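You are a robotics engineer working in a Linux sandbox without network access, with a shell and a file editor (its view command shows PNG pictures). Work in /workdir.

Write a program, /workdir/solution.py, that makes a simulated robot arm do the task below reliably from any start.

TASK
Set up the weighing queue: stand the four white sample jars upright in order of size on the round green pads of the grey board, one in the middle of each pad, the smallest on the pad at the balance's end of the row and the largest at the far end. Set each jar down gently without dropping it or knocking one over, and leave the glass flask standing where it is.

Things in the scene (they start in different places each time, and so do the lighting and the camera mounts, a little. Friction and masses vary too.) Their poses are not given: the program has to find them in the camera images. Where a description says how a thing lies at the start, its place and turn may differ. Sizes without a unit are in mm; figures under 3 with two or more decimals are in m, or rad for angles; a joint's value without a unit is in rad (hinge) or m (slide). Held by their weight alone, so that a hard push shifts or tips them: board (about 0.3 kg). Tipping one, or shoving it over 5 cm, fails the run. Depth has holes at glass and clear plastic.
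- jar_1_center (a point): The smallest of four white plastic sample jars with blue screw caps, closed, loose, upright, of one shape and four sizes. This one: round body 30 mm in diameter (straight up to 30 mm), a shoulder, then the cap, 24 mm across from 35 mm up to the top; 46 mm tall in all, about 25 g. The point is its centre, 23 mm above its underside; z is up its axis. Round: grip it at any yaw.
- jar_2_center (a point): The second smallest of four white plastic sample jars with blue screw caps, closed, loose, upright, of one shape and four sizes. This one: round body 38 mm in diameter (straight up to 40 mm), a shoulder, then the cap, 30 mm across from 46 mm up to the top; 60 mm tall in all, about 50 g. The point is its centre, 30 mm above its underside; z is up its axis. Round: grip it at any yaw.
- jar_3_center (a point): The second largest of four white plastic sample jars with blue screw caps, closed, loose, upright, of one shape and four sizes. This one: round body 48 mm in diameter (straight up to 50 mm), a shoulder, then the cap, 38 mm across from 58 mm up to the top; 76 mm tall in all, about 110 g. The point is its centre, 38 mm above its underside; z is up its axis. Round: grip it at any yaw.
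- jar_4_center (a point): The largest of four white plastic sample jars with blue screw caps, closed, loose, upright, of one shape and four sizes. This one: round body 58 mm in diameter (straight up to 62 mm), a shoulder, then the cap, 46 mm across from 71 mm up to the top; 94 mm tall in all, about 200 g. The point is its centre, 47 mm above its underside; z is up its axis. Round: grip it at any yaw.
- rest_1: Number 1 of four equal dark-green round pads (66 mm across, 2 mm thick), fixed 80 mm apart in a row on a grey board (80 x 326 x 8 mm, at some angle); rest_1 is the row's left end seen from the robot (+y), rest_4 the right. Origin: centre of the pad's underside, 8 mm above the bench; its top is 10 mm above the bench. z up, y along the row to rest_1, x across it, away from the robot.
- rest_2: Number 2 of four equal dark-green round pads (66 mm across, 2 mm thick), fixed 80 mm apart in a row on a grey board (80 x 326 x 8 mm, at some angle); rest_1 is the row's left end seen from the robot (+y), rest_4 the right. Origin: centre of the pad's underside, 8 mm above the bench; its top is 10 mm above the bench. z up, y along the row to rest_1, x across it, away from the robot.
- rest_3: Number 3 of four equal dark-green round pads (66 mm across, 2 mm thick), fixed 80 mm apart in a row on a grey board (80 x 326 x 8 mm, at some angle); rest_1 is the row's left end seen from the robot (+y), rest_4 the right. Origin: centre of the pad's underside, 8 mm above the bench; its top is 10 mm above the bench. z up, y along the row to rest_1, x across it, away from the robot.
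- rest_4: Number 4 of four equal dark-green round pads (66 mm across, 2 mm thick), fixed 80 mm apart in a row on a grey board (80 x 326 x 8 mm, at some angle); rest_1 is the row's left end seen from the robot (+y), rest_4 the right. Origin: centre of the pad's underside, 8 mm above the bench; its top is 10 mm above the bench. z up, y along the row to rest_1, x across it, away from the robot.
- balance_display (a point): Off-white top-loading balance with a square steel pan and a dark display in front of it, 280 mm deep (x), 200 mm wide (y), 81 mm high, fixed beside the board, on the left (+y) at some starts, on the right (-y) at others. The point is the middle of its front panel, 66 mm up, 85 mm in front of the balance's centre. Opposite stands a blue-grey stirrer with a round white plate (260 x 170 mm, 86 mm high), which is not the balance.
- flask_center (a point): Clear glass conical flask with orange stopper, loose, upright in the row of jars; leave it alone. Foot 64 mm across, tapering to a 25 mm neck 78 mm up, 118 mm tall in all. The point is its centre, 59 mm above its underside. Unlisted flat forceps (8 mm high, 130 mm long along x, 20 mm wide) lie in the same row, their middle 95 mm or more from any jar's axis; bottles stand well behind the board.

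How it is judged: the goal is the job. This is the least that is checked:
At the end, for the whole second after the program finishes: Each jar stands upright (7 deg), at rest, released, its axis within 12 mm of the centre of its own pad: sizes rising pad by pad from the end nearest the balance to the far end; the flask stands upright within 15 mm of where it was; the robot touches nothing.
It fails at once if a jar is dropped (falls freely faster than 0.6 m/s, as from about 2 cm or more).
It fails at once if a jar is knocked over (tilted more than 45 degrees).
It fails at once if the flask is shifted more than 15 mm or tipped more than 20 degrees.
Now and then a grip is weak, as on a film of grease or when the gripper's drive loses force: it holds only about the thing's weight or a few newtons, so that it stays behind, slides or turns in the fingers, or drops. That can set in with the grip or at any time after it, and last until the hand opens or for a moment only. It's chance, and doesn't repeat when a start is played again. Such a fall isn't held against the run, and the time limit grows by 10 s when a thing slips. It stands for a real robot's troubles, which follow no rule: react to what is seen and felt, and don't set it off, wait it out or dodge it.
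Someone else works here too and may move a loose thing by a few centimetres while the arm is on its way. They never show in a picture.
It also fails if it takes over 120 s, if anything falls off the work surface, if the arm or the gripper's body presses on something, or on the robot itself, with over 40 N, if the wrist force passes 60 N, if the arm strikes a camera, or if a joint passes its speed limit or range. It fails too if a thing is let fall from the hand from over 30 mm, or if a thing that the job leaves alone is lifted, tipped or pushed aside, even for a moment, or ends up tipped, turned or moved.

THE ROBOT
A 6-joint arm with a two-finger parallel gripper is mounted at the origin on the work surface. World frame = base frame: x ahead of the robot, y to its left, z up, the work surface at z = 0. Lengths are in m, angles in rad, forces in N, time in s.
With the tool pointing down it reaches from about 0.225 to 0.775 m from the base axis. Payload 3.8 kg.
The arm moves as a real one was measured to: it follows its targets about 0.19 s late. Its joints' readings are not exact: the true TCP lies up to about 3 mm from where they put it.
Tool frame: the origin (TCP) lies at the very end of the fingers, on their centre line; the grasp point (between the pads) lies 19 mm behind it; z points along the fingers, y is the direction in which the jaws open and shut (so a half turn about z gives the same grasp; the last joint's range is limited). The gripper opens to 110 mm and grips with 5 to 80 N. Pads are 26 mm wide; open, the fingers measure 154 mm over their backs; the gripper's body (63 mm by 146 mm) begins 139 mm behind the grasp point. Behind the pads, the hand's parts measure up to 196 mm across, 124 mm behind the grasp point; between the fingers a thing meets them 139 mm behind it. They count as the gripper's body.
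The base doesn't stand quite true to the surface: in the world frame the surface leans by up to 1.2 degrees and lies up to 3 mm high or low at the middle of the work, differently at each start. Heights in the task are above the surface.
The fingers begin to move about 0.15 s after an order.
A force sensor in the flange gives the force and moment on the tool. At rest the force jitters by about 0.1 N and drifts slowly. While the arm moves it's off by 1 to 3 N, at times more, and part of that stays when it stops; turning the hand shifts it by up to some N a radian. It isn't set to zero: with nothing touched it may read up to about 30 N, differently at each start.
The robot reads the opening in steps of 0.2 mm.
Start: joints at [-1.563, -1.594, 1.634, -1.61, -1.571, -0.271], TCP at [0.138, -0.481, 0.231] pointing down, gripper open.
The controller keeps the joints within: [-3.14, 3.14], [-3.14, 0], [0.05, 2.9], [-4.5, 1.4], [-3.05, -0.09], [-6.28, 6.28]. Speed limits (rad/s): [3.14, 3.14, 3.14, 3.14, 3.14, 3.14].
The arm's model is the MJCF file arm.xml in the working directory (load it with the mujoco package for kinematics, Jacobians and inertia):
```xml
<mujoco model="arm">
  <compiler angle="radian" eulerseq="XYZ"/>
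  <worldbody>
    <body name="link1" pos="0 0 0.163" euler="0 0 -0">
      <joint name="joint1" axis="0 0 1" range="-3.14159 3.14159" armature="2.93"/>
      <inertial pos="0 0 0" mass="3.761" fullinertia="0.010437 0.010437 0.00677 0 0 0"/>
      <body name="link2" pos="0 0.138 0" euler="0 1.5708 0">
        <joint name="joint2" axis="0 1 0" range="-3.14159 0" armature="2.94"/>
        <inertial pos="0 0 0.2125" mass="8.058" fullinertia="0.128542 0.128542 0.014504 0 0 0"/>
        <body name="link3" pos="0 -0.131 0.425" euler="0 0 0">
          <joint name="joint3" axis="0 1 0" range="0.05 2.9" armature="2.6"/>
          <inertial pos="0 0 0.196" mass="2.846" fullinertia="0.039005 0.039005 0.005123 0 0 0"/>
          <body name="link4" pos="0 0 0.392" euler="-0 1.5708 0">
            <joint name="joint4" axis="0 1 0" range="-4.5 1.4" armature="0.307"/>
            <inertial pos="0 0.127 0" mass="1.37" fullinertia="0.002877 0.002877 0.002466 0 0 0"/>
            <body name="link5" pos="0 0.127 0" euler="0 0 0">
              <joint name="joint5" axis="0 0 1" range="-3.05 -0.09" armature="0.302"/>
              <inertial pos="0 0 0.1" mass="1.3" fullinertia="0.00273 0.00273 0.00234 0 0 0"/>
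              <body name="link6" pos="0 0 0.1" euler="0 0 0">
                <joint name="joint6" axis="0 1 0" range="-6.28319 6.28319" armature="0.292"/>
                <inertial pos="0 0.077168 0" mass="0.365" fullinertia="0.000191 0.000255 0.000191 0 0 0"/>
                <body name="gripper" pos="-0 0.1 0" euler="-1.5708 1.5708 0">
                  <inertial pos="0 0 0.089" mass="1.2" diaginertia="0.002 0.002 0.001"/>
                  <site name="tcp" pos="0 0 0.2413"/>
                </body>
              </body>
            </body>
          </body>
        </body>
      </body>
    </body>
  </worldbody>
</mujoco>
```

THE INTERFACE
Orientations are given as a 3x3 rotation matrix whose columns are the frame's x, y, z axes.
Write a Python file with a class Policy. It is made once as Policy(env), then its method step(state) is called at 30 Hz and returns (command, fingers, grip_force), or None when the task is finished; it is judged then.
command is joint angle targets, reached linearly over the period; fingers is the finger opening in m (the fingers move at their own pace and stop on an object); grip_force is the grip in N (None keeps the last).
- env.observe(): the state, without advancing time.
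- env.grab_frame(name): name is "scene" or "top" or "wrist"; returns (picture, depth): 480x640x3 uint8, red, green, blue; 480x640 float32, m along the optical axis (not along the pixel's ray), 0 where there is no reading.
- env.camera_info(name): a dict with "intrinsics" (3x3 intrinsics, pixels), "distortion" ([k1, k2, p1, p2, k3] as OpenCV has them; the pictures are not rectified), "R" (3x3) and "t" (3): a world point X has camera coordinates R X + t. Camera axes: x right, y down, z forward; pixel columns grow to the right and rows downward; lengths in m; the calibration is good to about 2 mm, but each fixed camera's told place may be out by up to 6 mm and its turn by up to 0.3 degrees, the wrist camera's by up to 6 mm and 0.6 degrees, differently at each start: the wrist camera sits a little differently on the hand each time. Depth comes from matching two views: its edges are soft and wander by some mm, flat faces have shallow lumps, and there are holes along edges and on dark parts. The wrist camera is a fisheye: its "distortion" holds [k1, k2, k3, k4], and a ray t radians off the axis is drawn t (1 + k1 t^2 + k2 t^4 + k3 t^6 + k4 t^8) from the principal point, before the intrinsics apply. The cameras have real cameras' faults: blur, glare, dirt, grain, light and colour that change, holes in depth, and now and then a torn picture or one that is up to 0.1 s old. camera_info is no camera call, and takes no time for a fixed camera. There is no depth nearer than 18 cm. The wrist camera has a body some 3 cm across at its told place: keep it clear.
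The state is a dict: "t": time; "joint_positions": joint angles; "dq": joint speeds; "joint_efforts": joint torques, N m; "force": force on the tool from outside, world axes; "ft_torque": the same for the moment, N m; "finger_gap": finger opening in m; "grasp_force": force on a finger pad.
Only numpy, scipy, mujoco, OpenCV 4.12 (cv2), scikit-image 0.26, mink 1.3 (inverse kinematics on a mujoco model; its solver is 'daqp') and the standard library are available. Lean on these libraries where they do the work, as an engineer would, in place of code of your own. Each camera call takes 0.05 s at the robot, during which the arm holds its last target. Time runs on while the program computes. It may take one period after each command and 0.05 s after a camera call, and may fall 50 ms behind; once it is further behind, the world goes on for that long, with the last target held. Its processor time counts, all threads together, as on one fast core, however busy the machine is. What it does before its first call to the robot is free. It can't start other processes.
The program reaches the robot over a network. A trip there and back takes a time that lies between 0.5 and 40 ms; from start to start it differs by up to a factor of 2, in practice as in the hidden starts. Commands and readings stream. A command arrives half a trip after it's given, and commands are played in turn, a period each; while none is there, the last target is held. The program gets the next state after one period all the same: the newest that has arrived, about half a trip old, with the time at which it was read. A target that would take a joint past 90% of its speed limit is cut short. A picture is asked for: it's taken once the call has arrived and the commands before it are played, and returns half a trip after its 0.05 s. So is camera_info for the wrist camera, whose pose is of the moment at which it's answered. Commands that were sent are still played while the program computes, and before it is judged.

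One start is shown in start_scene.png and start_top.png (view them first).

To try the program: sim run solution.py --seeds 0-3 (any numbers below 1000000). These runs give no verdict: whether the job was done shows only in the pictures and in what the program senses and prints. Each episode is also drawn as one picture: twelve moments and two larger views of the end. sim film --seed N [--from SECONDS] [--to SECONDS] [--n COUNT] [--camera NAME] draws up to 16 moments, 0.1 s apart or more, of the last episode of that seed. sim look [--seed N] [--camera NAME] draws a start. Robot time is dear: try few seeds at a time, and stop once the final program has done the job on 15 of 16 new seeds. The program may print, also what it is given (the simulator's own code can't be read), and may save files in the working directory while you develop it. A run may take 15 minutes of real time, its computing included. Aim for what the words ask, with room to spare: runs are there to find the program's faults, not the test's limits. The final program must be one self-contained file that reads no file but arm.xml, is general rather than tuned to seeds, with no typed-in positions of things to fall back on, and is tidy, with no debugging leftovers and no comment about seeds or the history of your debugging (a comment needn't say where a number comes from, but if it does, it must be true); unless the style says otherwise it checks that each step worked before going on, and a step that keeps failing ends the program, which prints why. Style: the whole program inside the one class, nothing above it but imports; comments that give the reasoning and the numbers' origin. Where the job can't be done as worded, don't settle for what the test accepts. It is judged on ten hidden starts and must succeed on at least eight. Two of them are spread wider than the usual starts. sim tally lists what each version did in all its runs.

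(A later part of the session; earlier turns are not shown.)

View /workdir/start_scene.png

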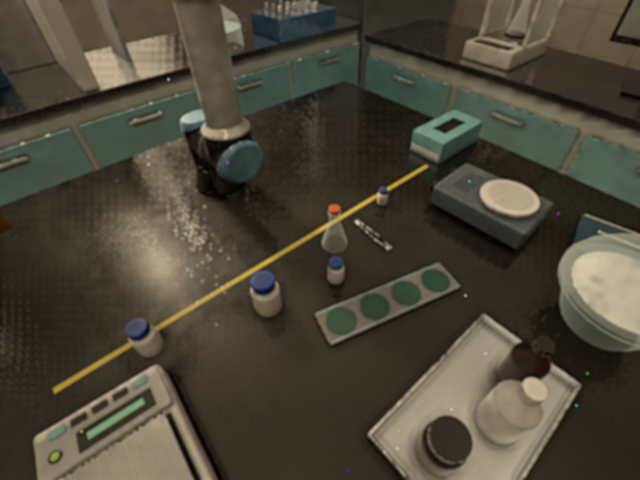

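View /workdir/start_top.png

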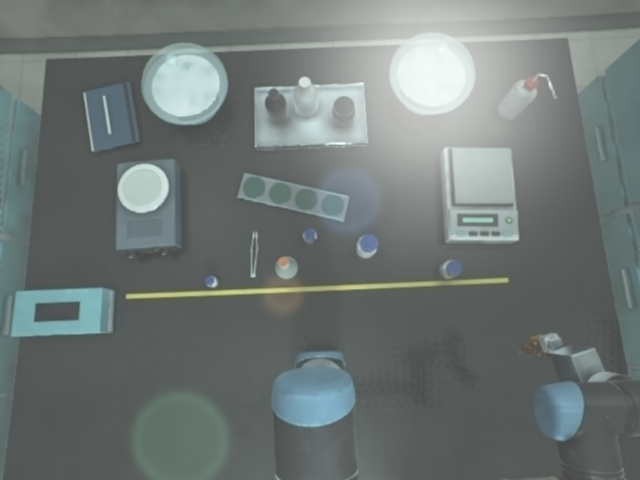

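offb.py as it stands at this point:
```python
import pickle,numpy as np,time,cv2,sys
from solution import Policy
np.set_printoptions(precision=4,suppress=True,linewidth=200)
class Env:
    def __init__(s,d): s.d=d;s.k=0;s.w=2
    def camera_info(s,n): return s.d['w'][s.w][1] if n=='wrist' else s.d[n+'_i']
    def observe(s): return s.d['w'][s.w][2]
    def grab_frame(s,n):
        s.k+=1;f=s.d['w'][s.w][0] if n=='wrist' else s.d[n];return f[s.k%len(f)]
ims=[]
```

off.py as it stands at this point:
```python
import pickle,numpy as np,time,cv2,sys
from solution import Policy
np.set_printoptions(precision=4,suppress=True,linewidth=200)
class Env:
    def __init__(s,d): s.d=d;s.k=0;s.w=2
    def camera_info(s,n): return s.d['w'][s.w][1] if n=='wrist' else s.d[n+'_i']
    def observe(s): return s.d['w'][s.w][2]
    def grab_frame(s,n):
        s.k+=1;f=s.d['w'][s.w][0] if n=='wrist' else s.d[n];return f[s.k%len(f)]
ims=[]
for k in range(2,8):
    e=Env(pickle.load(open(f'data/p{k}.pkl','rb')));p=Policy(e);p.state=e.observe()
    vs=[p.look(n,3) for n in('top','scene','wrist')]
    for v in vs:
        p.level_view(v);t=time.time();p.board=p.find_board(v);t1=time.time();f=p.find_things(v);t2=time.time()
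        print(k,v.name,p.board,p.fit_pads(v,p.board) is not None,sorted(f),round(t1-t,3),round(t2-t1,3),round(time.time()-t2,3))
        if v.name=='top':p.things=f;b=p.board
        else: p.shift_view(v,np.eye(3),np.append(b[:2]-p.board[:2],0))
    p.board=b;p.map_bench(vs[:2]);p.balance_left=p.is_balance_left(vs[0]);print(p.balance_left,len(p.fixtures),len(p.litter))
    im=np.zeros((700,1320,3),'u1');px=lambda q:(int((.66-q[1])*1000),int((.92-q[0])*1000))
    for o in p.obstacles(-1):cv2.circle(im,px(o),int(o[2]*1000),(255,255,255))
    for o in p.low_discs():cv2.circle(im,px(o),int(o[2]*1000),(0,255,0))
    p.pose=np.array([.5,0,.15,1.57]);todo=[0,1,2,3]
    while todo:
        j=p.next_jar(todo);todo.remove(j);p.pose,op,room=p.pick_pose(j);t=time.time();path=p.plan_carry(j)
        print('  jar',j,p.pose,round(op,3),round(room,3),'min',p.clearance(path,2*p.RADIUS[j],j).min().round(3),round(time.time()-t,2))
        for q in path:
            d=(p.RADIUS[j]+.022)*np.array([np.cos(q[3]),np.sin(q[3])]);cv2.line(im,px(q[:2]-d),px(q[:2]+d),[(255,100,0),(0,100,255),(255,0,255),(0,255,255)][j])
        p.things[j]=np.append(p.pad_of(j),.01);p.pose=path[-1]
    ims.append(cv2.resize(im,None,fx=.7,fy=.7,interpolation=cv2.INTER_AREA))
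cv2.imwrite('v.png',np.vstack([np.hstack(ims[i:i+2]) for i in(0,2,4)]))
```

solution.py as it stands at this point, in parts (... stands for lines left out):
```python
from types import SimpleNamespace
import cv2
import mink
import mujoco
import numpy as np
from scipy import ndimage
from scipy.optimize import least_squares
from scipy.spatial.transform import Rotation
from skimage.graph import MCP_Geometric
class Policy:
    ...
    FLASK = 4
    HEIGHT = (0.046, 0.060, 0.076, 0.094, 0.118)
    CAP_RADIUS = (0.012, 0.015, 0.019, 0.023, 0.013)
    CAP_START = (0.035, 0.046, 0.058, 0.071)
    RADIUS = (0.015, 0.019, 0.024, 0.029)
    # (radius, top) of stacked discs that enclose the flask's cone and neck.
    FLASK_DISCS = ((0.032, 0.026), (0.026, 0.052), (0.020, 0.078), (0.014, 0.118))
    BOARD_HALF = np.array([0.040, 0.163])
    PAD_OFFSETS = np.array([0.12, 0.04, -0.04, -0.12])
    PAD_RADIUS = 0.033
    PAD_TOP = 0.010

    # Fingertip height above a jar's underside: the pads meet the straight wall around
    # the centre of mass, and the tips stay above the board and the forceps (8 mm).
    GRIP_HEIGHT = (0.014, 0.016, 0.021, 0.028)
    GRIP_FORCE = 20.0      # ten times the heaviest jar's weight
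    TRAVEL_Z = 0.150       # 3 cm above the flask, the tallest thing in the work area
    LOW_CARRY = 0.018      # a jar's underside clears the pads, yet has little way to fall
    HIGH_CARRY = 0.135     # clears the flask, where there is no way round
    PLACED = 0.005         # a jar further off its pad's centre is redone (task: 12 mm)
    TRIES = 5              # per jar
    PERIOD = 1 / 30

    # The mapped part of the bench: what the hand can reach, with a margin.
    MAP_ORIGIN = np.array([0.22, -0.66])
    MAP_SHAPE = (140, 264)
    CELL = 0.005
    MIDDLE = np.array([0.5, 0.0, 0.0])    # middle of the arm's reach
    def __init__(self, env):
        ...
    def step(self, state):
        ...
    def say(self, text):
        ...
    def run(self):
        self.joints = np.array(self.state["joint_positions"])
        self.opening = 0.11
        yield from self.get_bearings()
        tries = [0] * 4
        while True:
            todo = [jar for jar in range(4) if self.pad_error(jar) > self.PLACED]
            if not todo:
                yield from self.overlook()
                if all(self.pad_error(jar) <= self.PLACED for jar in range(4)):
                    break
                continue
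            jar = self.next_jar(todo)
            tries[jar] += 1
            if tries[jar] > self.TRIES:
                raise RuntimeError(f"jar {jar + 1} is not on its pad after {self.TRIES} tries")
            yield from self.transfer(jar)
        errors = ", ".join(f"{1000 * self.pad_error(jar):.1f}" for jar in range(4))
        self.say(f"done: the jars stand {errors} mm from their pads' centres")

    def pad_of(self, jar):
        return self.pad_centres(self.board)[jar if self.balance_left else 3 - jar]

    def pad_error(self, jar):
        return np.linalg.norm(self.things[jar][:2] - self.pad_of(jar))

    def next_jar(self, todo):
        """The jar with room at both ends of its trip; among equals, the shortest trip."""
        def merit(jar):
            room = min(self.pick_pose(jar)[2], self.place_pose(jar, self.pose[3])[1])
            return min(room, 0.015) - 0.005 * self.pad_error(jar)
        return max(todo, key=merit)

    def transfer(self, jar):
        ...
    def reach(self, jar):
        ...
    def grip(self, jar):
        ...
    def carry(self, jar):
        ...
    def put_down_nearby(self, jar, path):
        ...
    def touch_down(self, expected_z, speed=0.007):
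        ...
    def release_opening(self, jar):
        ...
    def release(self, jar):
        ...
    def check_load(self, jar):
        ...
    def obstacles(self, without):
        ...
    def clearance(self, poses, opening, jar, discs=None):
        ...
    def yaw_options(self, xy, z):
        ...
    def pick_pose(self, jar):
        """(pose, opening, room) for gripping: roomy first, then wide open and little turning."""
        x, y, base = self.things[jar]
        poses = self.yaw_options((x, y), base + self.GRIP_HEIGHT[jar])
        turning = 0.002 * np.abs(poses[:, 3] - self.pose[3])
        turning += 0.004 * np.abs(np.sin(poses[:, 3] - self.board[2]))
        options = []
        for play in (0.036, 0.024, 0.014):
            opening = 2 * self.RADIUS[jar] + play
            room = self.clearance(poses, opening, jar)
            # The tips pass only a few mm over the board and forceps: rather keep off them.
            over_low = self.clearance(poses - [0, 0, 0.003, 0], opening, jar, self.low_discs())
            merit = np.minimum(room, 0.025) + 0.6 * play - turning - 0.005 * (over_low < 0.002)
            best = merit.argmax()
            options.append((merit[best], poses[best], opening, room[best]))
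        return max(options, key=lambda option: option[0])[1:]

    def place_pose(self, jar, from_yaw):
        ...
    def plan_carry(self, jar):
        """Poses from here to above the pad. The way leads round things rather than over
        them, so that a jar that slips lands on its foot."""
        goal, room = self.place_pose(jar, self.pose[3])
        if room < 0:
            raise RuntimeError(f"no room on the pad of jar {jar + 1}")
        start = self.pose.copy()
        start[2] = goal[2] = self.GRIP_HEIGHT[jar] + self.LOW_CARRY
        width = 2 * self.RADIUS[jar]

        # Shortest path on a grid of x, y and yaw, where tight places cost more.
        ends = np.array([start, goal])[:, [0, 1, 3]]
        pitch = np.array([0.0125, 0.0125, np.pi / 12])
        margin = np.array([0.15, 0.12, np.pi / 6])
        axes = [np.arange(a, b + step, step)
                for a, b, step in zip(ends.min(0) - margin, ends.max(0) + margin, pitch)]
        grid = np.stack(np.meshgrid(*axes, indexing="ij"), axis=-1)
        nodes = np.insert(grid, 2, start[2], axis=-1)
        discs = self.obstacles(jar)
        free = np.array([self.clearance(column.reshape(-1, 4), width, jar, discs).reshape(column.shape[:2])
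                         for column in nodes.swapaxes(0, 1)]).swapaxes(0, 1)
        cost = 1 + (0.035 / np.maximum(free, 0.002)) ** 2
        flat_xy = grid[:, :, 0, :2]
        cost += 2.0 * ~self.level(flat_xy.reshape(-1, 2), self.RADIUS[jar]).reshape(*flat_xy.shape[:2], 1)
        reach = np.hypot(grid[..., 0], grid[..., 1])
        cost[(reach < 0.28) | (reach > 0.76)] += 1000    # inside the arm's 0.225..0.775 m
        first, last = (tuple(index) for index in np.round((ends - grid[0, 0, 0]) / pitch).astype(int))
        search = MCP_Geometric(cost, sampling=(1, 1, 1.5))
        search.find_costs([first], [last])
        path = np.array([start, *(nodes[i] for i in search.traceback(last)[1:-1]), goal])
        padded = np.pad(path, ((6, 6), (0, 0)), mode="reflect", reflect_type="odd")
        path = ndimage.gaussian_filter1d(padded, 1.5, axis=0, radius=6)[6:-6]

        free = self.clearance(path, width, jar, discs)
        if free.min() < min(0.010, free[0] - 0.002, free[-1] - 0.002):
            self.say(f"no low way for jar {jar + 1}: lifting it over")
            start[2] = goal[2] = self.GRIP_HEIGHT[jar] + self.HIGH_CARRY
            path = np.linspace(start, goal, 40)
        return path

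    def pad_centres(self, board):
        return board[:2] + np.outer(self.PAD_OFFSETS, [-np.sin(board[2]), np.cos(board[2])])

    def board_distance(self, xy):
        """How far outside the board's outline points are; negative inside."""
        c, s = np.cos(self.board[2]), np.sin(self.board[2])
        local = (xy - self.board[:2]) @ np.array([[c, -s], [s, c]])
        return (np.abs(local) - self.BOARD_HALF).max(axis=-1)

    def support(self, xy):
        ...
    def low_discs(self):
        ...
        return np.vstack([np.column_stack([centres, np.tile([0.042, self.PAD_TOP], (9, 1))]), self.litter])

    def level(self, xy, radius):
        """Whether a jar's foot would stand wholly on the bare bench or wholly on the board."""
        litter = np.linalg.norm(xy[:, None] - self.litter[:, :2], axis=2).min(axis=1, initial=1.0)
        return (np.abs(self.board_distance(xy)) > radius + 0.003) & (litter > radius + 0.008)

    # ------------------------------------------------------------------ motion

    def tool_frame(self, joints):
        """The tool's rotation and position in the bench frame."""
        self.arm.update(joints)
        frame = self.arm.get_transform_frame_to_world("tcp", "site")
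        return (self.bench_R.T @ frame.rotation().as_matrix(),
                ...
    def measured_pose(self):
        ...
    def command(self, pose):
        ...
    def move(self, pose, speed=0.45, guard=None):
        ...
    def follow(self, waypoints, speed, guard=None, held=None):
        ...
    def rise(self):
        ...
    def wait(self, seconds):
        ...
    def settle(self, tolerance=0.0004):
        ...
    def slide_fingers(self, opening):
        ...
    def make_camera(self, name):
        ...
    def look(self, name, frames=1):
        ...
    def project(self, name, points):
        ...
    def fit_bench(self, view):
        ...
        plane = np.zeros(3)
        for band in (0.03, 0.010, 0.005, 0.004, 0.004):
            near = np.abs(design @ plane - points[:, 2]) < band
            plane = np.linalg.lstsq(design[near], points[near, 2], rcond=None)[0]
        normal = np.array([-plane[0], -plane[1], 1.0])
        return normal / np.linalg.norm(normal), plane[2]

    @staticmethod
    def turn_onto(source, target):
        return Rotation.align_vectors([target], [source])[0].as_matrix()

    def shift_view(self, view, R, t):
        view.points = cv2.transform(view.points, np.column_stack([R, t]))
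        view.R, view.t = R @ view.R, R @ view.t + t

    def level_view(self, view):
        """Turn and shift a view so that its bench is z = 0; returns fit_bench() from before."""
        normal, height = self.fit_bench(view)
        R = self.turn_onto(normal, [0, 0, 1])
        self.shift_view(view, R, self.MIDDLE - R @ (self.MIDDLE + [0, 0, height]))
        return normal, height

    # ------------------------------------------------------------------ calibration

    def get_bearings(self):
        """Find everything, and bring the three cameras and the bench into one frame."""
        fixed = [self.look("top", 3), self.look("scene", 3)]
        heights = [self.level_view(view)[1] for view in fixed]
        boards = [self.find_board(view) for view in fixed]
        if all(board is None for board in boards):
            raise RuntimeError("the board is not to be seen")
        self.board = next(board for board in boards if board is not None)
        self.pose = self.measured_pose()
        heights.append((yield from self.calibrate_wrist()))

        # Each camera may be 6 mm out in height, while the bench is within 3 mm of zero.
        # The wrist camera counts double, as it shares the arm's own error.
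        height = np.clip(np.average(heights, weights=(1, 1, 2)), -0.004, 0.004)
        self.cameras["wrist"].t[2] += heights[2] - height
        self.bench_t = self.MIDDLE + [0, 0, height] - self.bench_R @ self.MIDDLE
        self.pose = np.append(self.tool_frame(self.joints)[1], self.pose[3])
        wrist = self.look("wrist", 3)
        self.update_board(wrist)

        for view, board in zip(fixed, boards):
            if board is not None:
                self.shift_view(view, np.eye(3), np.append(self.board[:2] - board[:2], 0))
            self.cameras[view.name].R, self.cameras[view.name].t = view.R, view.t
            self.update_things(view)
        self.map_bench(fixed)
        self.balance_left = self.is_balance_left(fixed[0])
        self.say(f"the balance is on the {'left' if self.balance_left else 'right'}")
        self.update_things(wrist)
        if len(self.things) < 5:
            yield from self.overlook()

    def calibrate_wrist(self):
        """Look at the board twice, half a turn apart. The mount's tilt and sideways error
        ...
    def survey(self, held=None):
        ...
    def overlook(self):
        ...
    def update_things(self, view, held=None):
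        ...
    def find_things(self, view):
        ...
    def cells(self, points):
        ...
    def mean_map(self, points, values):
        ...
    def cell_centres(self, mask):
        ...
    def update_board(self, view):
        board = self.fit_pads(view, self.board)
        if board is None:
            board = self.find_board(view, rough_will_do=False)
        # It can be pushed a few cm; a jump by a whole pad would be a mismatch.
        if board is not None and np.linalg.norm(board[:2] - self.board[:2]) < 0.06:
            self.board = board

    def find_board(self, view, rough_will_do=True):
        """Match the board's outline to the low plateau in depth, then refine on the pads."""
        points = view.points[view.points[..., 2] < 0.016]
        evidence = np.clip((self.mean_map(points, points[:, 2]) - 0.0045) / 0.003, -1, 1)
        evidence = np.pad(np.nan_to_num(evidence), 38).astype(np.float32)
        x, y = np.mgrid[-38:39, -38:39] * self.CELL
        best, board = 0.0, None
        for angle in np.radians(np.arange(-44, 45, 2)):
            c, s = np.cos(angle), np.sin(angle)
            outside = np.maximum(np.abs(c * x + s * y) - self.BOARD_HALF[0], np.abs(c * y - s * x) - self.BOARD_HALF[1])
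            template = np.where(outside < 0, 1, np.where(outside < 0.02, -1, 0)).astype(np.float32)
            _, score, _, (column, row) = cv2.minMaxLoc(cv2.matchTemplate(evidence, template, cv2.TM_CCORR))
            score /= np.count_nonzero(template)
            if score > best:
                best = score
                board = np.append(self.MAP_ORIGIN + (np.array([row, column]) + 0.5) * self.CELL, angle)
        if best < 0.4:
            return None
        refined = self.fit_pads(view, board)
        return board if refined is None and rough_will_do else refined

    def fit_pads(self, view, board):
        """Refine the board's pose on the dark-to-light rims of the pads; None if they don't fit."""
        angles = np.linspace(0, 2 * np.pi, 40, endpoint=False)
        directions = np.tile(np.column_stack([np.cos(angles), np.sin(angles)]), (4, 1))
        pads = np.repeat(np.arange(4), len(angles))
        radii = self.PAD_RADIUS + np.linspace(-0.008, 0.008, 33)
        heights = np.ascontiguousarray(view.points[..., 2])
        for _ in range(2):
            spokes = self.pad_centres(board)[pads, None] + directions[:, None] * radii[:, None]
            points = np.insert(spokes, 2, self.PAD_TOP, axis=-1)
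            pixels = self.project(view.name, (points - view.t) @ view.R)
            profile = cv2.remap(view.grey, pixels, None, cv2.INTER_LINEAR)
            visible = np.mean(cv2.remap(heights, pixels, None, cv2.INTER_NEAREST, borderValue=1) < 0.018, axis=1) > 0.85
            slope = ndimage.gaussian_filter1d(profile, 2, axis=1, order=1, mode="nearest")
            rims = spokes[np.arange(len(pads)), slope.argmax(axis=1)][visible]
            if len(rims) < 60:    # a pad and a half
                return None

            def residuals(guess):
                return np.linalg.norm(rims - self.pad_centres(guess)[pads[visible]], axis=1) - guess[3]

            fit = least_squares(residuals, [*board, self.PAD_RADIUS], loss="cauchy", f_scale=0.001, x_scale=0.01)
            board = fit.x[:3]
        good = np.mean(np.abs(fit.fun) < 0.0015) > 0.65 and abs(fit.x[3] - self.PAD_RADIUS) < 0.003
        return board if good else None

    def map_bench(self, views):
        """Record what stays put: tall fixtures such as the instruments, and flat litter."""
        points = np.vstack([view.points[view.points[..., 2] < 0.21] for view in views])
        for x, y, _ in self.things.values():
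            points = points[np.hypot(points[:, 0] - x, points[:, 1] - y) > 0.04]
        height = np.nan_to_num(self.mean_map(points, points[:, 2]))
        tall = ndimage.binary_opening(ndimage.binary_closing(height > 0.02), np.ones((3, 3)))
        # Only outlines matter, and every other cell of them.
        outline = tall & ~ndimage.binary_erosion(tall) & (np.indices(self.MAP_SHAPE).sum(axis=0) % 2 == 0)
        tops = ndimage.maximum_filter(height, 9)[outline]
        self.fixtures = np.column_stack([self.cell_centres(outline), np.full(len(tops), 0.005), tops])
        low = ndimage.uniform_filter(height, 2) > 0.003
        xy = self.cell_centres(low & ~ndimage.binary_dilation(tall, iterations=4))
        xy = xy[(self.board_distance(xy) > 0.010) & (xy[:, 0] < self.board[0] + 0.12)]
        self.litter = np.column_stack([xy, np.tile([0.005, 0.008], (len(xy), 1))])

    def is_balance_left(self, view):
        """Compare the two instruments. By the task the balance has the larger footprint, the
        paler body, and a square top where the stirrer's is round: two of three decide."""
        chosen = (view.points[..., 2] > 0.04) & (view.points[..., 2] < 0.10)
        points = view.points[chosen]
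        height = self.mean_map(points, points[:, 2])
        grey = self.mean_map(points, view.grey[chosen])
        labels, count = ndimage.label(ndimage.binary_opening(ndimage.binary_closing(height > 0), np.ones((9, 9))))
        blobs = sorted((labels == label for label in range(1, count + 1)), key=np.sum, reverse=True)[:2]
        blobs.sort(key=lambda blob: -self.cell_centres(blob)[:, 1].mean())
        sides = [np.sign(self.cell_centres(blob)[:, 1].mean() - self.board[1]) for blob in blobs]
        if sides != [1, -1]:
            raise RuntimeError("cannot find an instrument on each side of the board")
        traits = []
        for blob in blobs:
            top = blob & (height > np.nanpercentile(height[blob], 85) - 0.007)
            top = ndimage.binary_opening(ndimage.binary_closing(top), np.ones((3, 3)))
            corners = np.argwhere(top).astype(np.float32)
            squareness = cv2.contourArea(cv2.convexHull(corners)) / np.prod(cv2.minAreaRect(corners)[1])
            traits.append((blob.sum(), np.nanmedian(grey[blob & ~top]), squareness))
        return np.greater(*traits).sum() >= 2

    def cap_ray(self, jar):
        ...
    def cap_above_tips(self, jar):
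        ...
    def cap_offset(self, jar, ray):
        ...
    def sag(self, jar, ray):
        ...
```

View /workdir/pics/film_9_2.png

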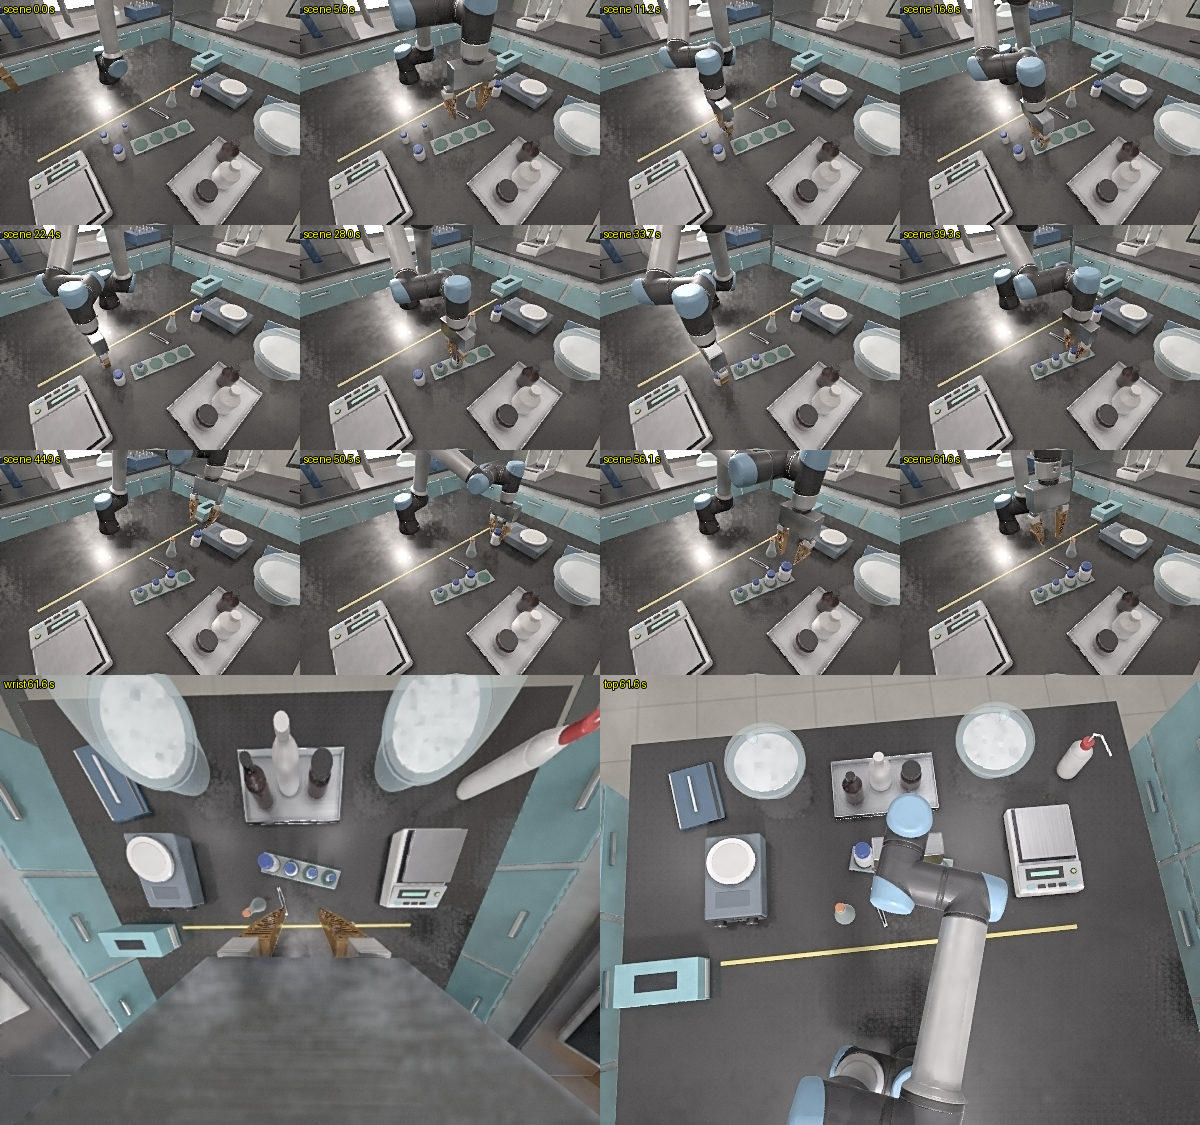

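```bash
cd /workdir; cat > o3.py <<'E'
from offb import *
from scipy import ndimage
rows=[]
for k in range(2,8):
    e=Env(pickle.load(open(f'data/p{k}.pkl','rb')));p=Policy(e);p.state=e.observe();r=[]
    for n in('top','scene'):
        v=p.look(n,3);p.level_view(v);m=v.points[...,2]<.012
        H=p.mean_map(v.points[m],v.points[m][:,2])
        th=cv2.morphologyEx(v.grey,cv2.MORPH_TOPHAT,np.ones((7,7)))
        G=p.mean_map(v.points[m],th[m])
        r+=[np.clip(np.nan_to_num(H,nan=-1)/.006*200+50,0,255),np.clip(np.nan_to_num(G)*4,0,255)]
    rows.append(np.hstack([x[100::-1,230:30:-1] for x in r]))
cv2.imwrite('v.png',cv2.resize(np.vstack(rows).astype('u1'),None,fx=2.3,fy=2.3,interpolation=0))
E
python o3.py
```

View /workdir/v.png

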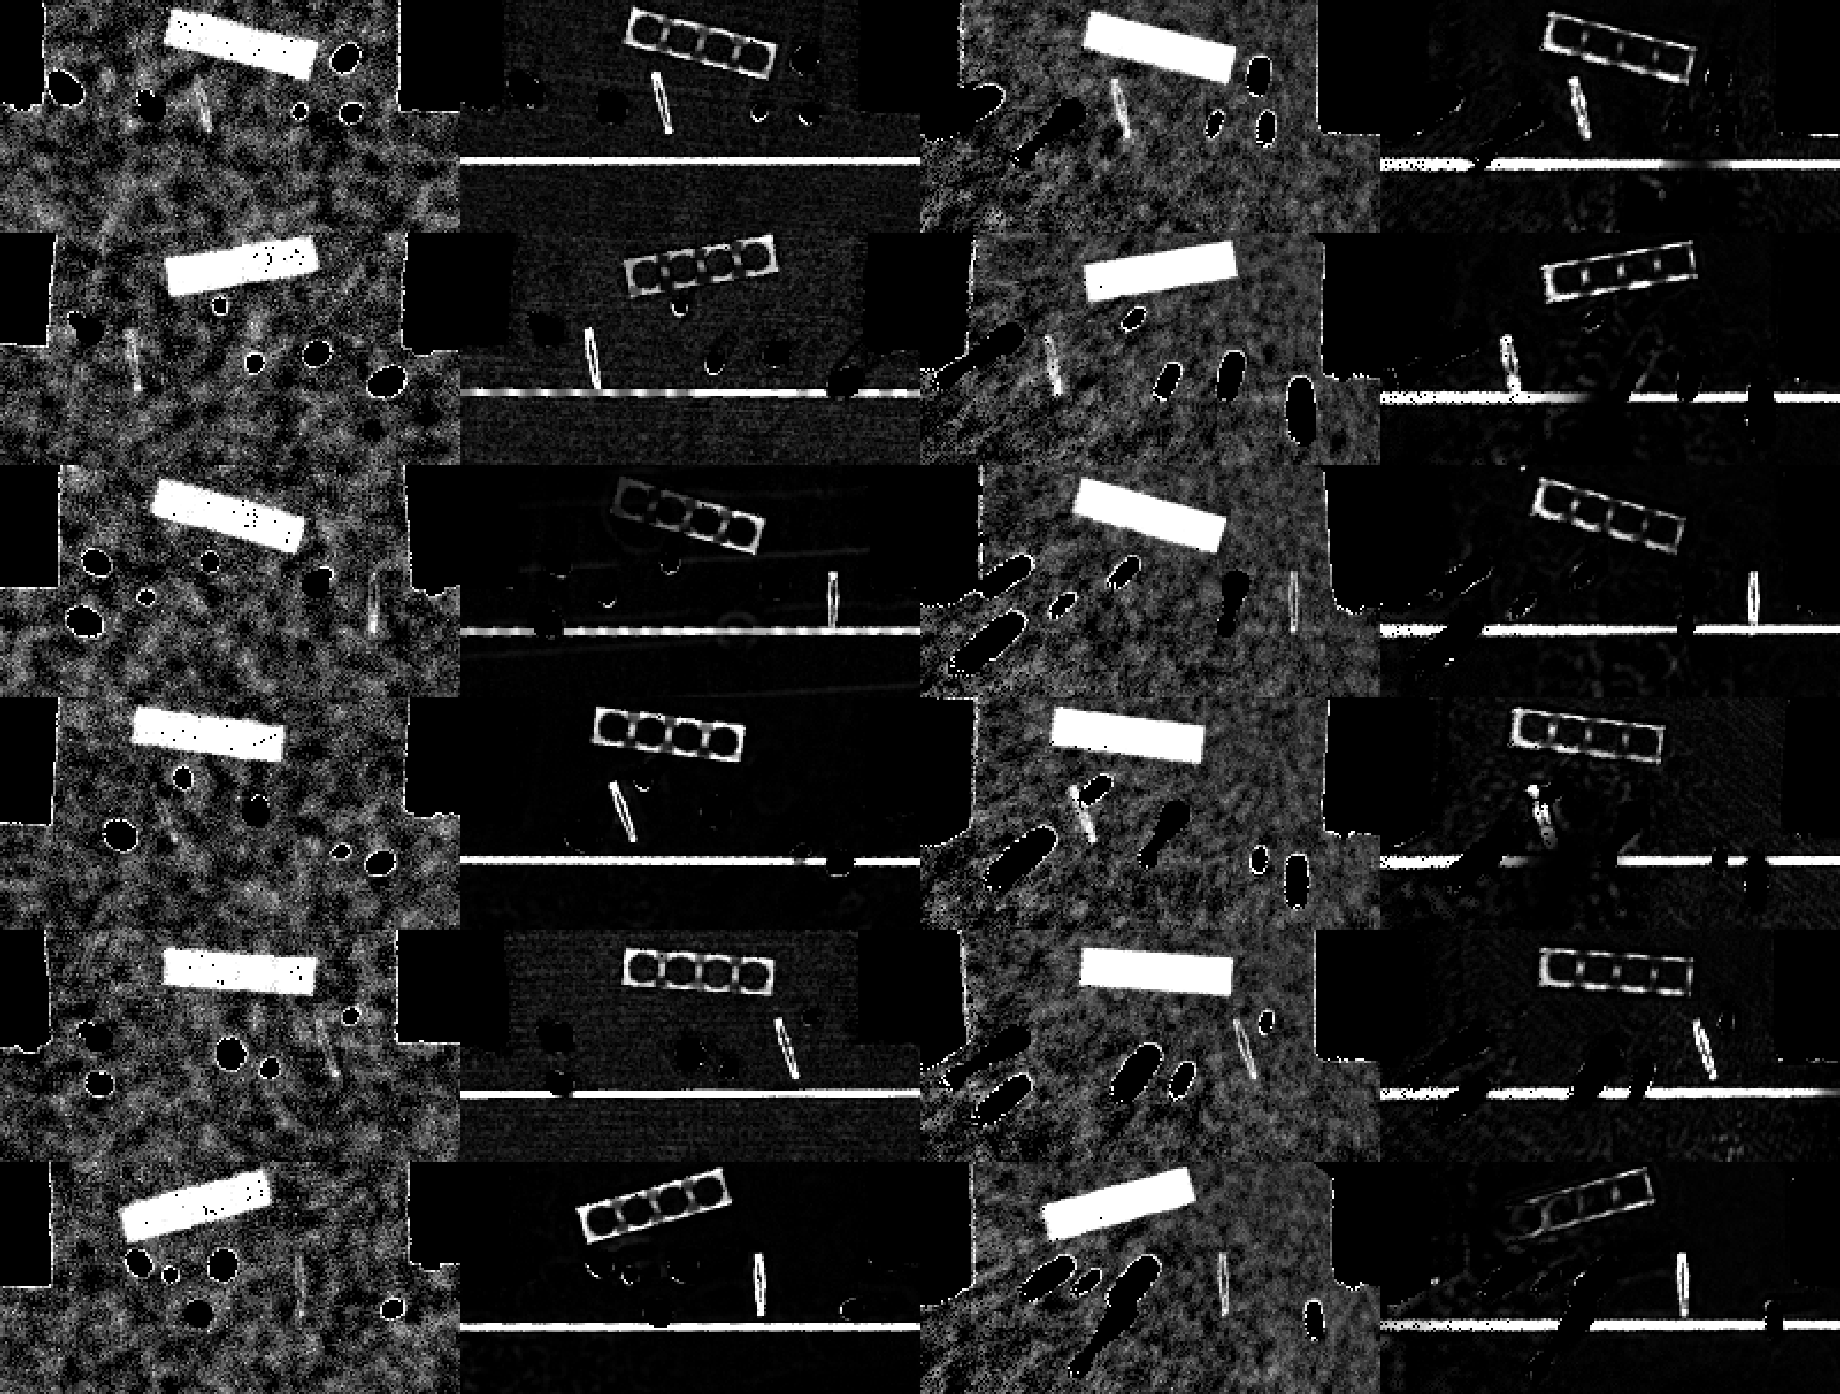

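```bash
cd /workdir; python - <<'E'
s=open('solution.py').read()
def rep(a,b):
    global s
    assert s.count(a)==1,a
    s=s.replace(a,b)
def between(a,b,new):
    global s
    i=s.index(a);j=s.index(b,i);s=s[:i]+new+s[j:]
rep("    PAD_OFFSETS =","    FORCEPS_HALF = np.array([0.065, 0.010])\n    PAD_OFFSETS =")
between("    def board_distance(","    # ------------------------------------------------------------------ motion",'''    @staticmethod
    def outside(xy, place, half):
        """How far points are outside a rectangle at place = (x, y, angle); negative inside."""
        c, s = np.cos(place[2]), np.sin(place[2])
        return (np.abs((xy - place[:2]) @ np.array([[c, -s], [s, c]])) - half).max(axis=-1)

    def support(self, xy):
        return self.PAD_TOP if self.outside(xy, self.board, self.BOARD_HALF) < 0 else 0.0

    def off_flat_things(self, xy):
        """Distance from the board or the forceps, whichever is nearer."""
        return np.minimum(self.outside(xy, self.board, self.BOARD_HALF),
                          self.outside(xy, self.forceps, self.FORCEPS_HALF))

    def level(self, xy, radius):
        """Whether a jar's foot would stand wholly on the bare bench or wholly on the board."""
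        on_board = self.outside(xy, self.board, self.BOARD_HALF) < -radius
        return on_board | (self.off_flat_things(xy) > radius + 0.006)

''')
between("            # The tips pass only","            best = merit","""            # The tips pass only a few mm over the board and forceps: rather keep off them.
            finger = (opening / 2 + 0.011) * np.column_stack([np.cos(poses[:, 3]), np.sin(poses[:, 3])])
            over_flat = self.off_flat_things(poses[:, :2] + [finger, -finger]).min(axis=0) < 0.015
            merit = np.minimum(room, 0.025) + 0.6 * play - turning - 0.005 * over_flat
""")
between("        flat_xy = grid","        reach = np.hypot","        cost += 2.0 * ~self.level(grid[..., :2], self.RADIUS[jar])\n")
between("    def find_board(","    def fit_pads(",'''    def match_rectangle(self, evidence, half):
        """(place, score) of the rectangle with most evidence inside and least in a 2 cm rim."""
        reach = int((np.hypot(*half) + 0.02) / self.CELL) + 1
        evidence = np.pad(np.nan_to_num(evidence), reach).astype(np.float32)
        xy = np.moveaxis(np.mgrid[-reach:reach + 1, -reach:reach + 1], 0, -1) * self.CELL
        matches = []
        for angle in np.radians(np.arange(-44, 45, 2)):
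            outside = self.outside(xy, np.array([0, 0, angle]), half)
            template = np.select([outside < 0, outside < 0.02], [1, -1]).astype(np.float32)
            _, score, _, (column, row) = cv2.minMaxLoc(cv2.matchTemplate(evidence, template, cv2.TM_CCORR))
            centre = self.MAP_ORIGIN + (np.array([row, column]) + 0.5) * self.CELL
            matches.append((np.append(centre, angle), score / np.count_nonzero(template)))
        return max(matches, key=lambda match: match[1])

    def find_board(self, view, rough_will_do=True):
        """Match the board's outline to the 8..10 mm plateau in depth, then refine on the pads."""
        points = view.points[view.points[..., 2] < 0.016]
        evidence = np.clip((self.mean_map(points, points[:, 2]) - 0.0045) / 0.003, -1, 1)
        board, score = self.match_rectangle(evidence, self.BOARD_HALF)
        if score < 0.4:
            return None
        refined = self.fit_pads(view, board)
        return board if refined is None and rough_will_do else refined

    def find_forceps(self, views):
        """They hardly show in depth, but are a thin bright bar on the dark bench."""
        evidence = np.zeros(self.MAP_SHAPE)
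        for view in views:
            xy = view.points[..., :2]
            row = (view.points[..., 2] < 0.012) & (xy[..., 0] < self.board[0] + 0.05)
            row &= self.outside(xy, self.board, self.BOARD_HALF) > 0.01
            thin = cv2.morphologyEx(view.grey, cv2.MORPH_TOPHAT, np.ones((7, 7)))
            evidence += np.nan_to_num(self.mean_map(view.points[row], np.minimum(thin[row], 60)))
        return self.match_rectangle(evidence, self.FORCEPS_HALF)[0]

''')
between("    def map_bench(","    def is_balance_left(",'''    def find_fixtures(self, views):
        """The outlines of whatever else is tall, such as the instruments, as in obstacles()."""
        points = np.vstack([view.points[view.points[..., 2] < 0.21] for view in views])
        for x, y, _ in self.things.values():
            points = points[np.hypot(points[:, 0] - x, points[:, 1] - y) > 0.04]
        height = np.nan_to_num(self.mean_map(points, points[:, 2]))
        tall = ndimage.binary_opening(ndimage.binary_closing(height > 0.02), np.ones((3, 3)))
        outline = tall & ~ndimage.binary_erosion(tall)
        tops = ndimage.maximum_filter(height, 9)[outline]
        return np.column_stack([self.cell_centres(outline), np.full(len(tops), self.CELL), tops])

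''')
rep("        self.map_bench(fixed)\n","")
rep("""        self.update_things(wrist)
        if len(self.things) < 5:
            yield from self.overlook()
""","""        self.update_things(wrist)
        if len(self.things) < 5:
            yield from self.overlook()
        self.fixtures = self.find_fixtures(fixed)
        self.forceps = self.find_forceps(fixed)
""")
rep("""        heights.append((yield from self.calibrate_wrist()))
""","""        heights.append((yield from self.calibrate_wrist()))

        # A half turn cannot reveal a twist about the tool's own axis; the fixed cameras can.
        twists = [board[2] - self.board[2] for view, board in zip(fixed, boards)
                  if board is not None and self.fit_pads(view, board) is not None]
        if twists:
            camera = self.cameras["wrist"]
            R = Rotation.from_euler("z", -np.mean(twists)).as_matrix()    # the tool's z points down
            camera.R, camera.t = R @ camera.R, R @ camera.t
            self.board[2] += np.mean(twists)
""")
rep("""            todo = [jar for jar in range(4) if self.pad_error(jar) > self.PLACED]
            if not todo:
                yield from self.overlook()
                if all(self.pad_error(jar) <= self.PLACED for jar in range(4)):
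                    break
                continue
            jar = self.next_jar(todo)
""","""            if not self.misplaced():
                yield from self.overlook()
                if not self.misplaced():
                    break
            jar = self.next_jar(self.misplaced())
""")
rep("    def next_jar(","""    def misplaced(self):
        return [jar for jar in range(4) if self.pad_error(jar) > self.PLACED]

    def next_jar(""")
rep("PLACED = 0.005 ","PLACED = 0.006 ")
open('solution.py','w').write(s)
E
cat > devtail.py <<'E'

import pickle, os
Base=Policy
class Policy(Base):
    def __init__(s,env):
        super().__init__(env); s.log=[]; s.caps=[]; s.tag=None
        g=env.grab_frame
        class E:
            camera_info=staticmethod(env.camera_info); observe=staticmethod(env.observe)
            def grab_frame(_,n):
                f=g(n); s.last=(n,f); return f
        s.env=E()
    def step(s,st):
        r=super().step(st)
        s.log.append((st,s.pose.copy(),s.measured_pose(),s.opening))
        if r is None:
            fin={n:s.env.grab_frame(n)[0] for n in('wrist','scene','top')}
            name='%.0f'%(abs(s.log[0][0]['force'][0])*1e5)
            pickle.dump(dict(log=s.log,caps=s.caps,fin=fin,forceps=getattr(s,'forceps',None)),open(f'data/r{name}.pkl','wb'));print('log',name)
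        return r
    def cap_ray(s,jar):
        r=super().cap_ray(jar); s.caps.append((s.state['t'],jar,r,s.last[1][0][190:340,245:395].copy())); return r
    def grip(s,jar):
        r=yield from super().grip(jar)
        s.say(f"  [grip {jar+1} gap {s.held_gap*1000:.1f} F {s.state['grasp_force']:.1f} off {None if s.held_cap is None else np.round(s.cap_offset(jar,s.held_cap)*1000,1)}]");return r
    def touch_down(s,z,*a,**k):
        yield from super().touch_down(z,*a,**k); s.say(f"  [touch {1000*(s.pose[2]-z):.1f}]")
E
cat > go.sh <<'E'
cat solution.py devtail.py > dev.py; sim run dev.py --seeds $1
E
sed -i 's/p.map_bench(vs\[:2\]);/p.fixtures=p.find_fixtures(vs[:2]);p.forceps=p.find_forceps(vs[:2]);/; s/len(p.litter)/p.forceps/; /low_discs/d' off.py; python off.py | grep -E '^(True|False)'; sh go.sh 3-6
```

```text
False 583 [0.4975 0.0575 0.2443]
True 568 [0.4725 0.2125 0.1745]
True 598 [ 0.4575 -0.3125  0.0698]
True 585 [0.4775 0.1425 0.3142]
False 586 [ 0.4675 -0.2125  0.3142]
True 561 [ 0.4625 -0.1525  0.0698]
seed 3: ran (69.96 s, 0.99 s of it while the program computed)
  peaks (forces smoothed over 0.04 s; joint_speed as a share of its limit): {'wrist_N': 7.8, 'joint_speed': 0.58}; upsets: ['jar_1 was moved 25 mm at 1.5 s']
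  printed:
      5.9 s  the balance is on the right
     12.0 s    [grip 2 gap 35.3 F 20.0 off [ 3.  -0.5]]
     16.5 s    [touch 0.0]
     18.2 s  jar 2 is 0.6 mm from its pad's centre
     23.4 s    [grip 1 gap 27.1 F 20.0 off [ 3.7 -1.2]]
     28.5 s    [touch -0.4]
     30.2 s  jar 1 is 1.0 mm from its pad's centre
     35.3 s    [grip 4 gap 55.3 F 20.0 off [ 4.6 -0.3]]
     40.7 s    [touch -0.7]
     42.4 s  jar 4 is 0.3 mm from its pad's centre
     47.8 s    [grip 3 gap 45.6 F 20.0 off [2.1 0.4]]
     54.8 s    [touch 0.6]
     56.5 s  jar 3 is 0.4 mm from its pad's centre
     57.6 s  jar 4 or a neighbour is not where it was: aiming again
     61.9 s    [grip 4 gap 55.3 F 20.0 off [ 3.4 -0.2]]
     64.7 s    [touch -0.1]
     66.3 s  jar 4 is 0.5 mm from its pad's centre
     68.2 s  done: the jars stand 3.7, 2.9, 1.0, 0.1 mm from their pads' centres
    log 348305
seed 4: ran (83.06 s, 1.66 s of it while the program computed)
  peaks (forces smoothed over 0.04 s; joint_speed as a share of its limit): {'wrist_N': 12.92, 'joint_speed': 0.53}
  printed:
      6.0 s  the balance is on the left
     11.9 s    [grip 4 gap 55.6 F 20.0 off [4.1 0.2]]
     13.1 s  jar 4: slip on the way
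     15.8 s    [touch -5.3]
     17.6 s  jar 4 is 109.3 mm from its pad's centre
     22.0 s    [grip 4 gap 55.5 F 20.0 off [3.6 0.1]]
     26.2 s    [touch -0.1]
     27.9 s  jar 4 is 0.2 mm from its pad's centre
     32.7 s    [grip 1 gap 26.0 F 20.0 off [ 5.4 -0.1]]
     38.0 s    [touch -0.6]
     39.8 s  jar 1 is 0.5 mm from its pad's centre
     45.1 s    [grip 3 gap 47.0 F 3.8 off [3.6 0.2]]
     45.8 s  jar 3: slip on the way
     48.2 s    [touch -5.2]
     49.9 s  jar 3 is 263.1 mm from its pad's centre
     54.3 s    [grip 3 gap 45.3 F 20.0 off [5.  3.2]]
     55.1 s  jar 3: slip on the way
     57.2 s    [touch -0.1]
     59.0 s  jar 3 is 263.0 mm from its pad's centre
     63.3 s    [grip 3 gap 45.3 F 20.0 off [4.7 3. ]]
     63.7 s  jar 3: slip on the way
     64.7 s    [touch -0.2]
     66.4 s  jar 3 is 262.6 mm from its pad's centre
     70.8 s    [grip 3 gap 45.3 F 20.0 off [5.  3.2]]
     71.1 s  jar 3: slip on the way
     72.1 s    [touch -0.2]
     73.9 s  jar 3 is 262.7 mm from its pad's centre
     78.2 s    [grip 3 gap 45.3 F 20.0 off [4.6 3.1]]
     78.6 s  jar 3: slip on the way
     79.6 s    [touch -0.2]
     81.3 s  jar 3 is 262.7 mm from its pad's centre
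     81.3 s  giving up: jar 3 is not on its pad after 5 tries
    log 863710
seed 5: ran (84.29 s, 1.12 s of it while the program computed)
  peaks (forces smoothed over 0.04 s; joint_speed as a share of its limit): {'wrist_N': 20.12, 'joint_speed': 0.53}
  printed:
      6.0 s  the balance is on the left
     12.1 s    [grip 2 gap 35.3 F 20.0 off [ 3.4 -0.4]]
     16.1 s    [touch -0.1]
     17.8 s  jar 2 is 0.3 mm from its pad's centre
     23.0 s    [grip 4 gap 55.8 F 20.0 off [4.1 0.3]]
     29.3 s    [touch 2.9]
     31.0 s  jar 4 is 0.4 mm from its pad's centre
     32.8 s  jar 3 or a neighbour is not where it was: aiming again
     37.3 s    [grip 3 gap 45.3 F 20.0 off [ 4.2 -0.1]]
     42.0 s  jar 3: slip on the way
     44.6 s    [touch -0.9]
     46.4 s  jar 3 is 233.5 mm from its pad's centre
     50.6 s    [grip 3 gap 45.3 F 20.0 off [4.  0.3]]
     51.7 s  jar 3: slip on the way
     54.2 s    [touch -0.2]
     56.0 s  jar 3 is 230.6 mm from its pad's centre
     60.2 s    [grip 3 gap 45.3 F 20.0 off [3.6 0.2]]
     61.0 s  jar 3: slip on the way
     63.1 s    [touch -0.1]
     64.8 s  jar 3 is 229.8 mm from its pad's centre
     69.1 s    [grip 3 gap 45.3 F 20.0 off [3.5 0.1]]
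     69.9 s  jar 3: slip on the way
     72.0 s    [touch -0.1]
     73.8 s  jar 3 is 229.3 mm from its pad's centre
     78.0 s    [grip 3 gap 45.3 F 20.0 off [3.6 0.2]]
     78.8 s  jar 3: slip on the way
     80.9 s    [touch -0.1]
     82.7 s  jar 3 is 228.4 mm from its pad's centre
     82.7 s  giving up: jar 3 is not on its pad after 5 tries
    log 163596
seed 6: ran (85.08 s, 1.06 s of it while the program computed)
  peaks (forces smoothed over 0.04 s; joint_speed as a share of its limit): {'wrist_N': 16.57, 'joint_speed': 0.57}
  printed:
      5.8 s  the balance is on the right
     12.0 s    [grip 1 gap 26.9 F 20.0 off [ 3.3 -2.4]]
     16.3 s    [touch -0.4]
     18.1 s  jar 1 is 1.0 mm from its pad's centre
     23.2 s    [grip 2 gap 35.3 F 20.0 off [ 4.2 -2.3]]
     28.1 s    [touch -0.3]
     29.8 s  jar 2 is 0.4 mm from its pad's centre
     34.7 s    [grip 4 gap 55.3 F 20.0 off [3.4 0.1]]
     39.6 s    [touch -0.4]
     41.3 s  jar 4 is 0.7 mm from its pad's centre
     46.5 s    [grip 3 gap 45.6 F 20.0 off [3.8 2. ]]
     46.8 s  jar 3: slip on the way
     47.8 s    [touch -0.1]
     49.6 s  jar 3 is 351.4 mm from its pad's centre
     54.0 s    [grip 3 gap 45.4 F 20.0 off [ 3.3 -2.6]]
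     55.7 s  jar 3: slip on the way
     58.2 s    [touch -0.1]
     60.0 s  jar 3 is 288.2 mm from its pad's centre
     64.8 s    [grip 3 gap 45.6 F 20.0 off [4.5 0.3]]
     67.6 s  jar 3: slip on the way
     70.2 s    [touch -0.1]
     71.9 s  jar 3 is 77.1 mm from its pad's centre
     76.1 s    [grip 3 gap 45.6 F 20.0 off [2.8 0. ]]
     79.8 s    [touch -0.1]
     81.5 s  jar 3 is 0.6 mm from its pad's centre
     83.3 s  done: the jars stand 2.8, 2.1, 1.6, 0.4 mm from their pads' centres
    log 375131
seed 3 drawn, picture: /workdir/pics/film_13_3.png
seed 4 drawn, picture: /workdir/pics/film_13_4.png
seed 5 drawn, picture: /workdir/pics/film_13_5.png
seed 6 drawn, picture: /workdir/pics/film_13_6.png
4 run
```

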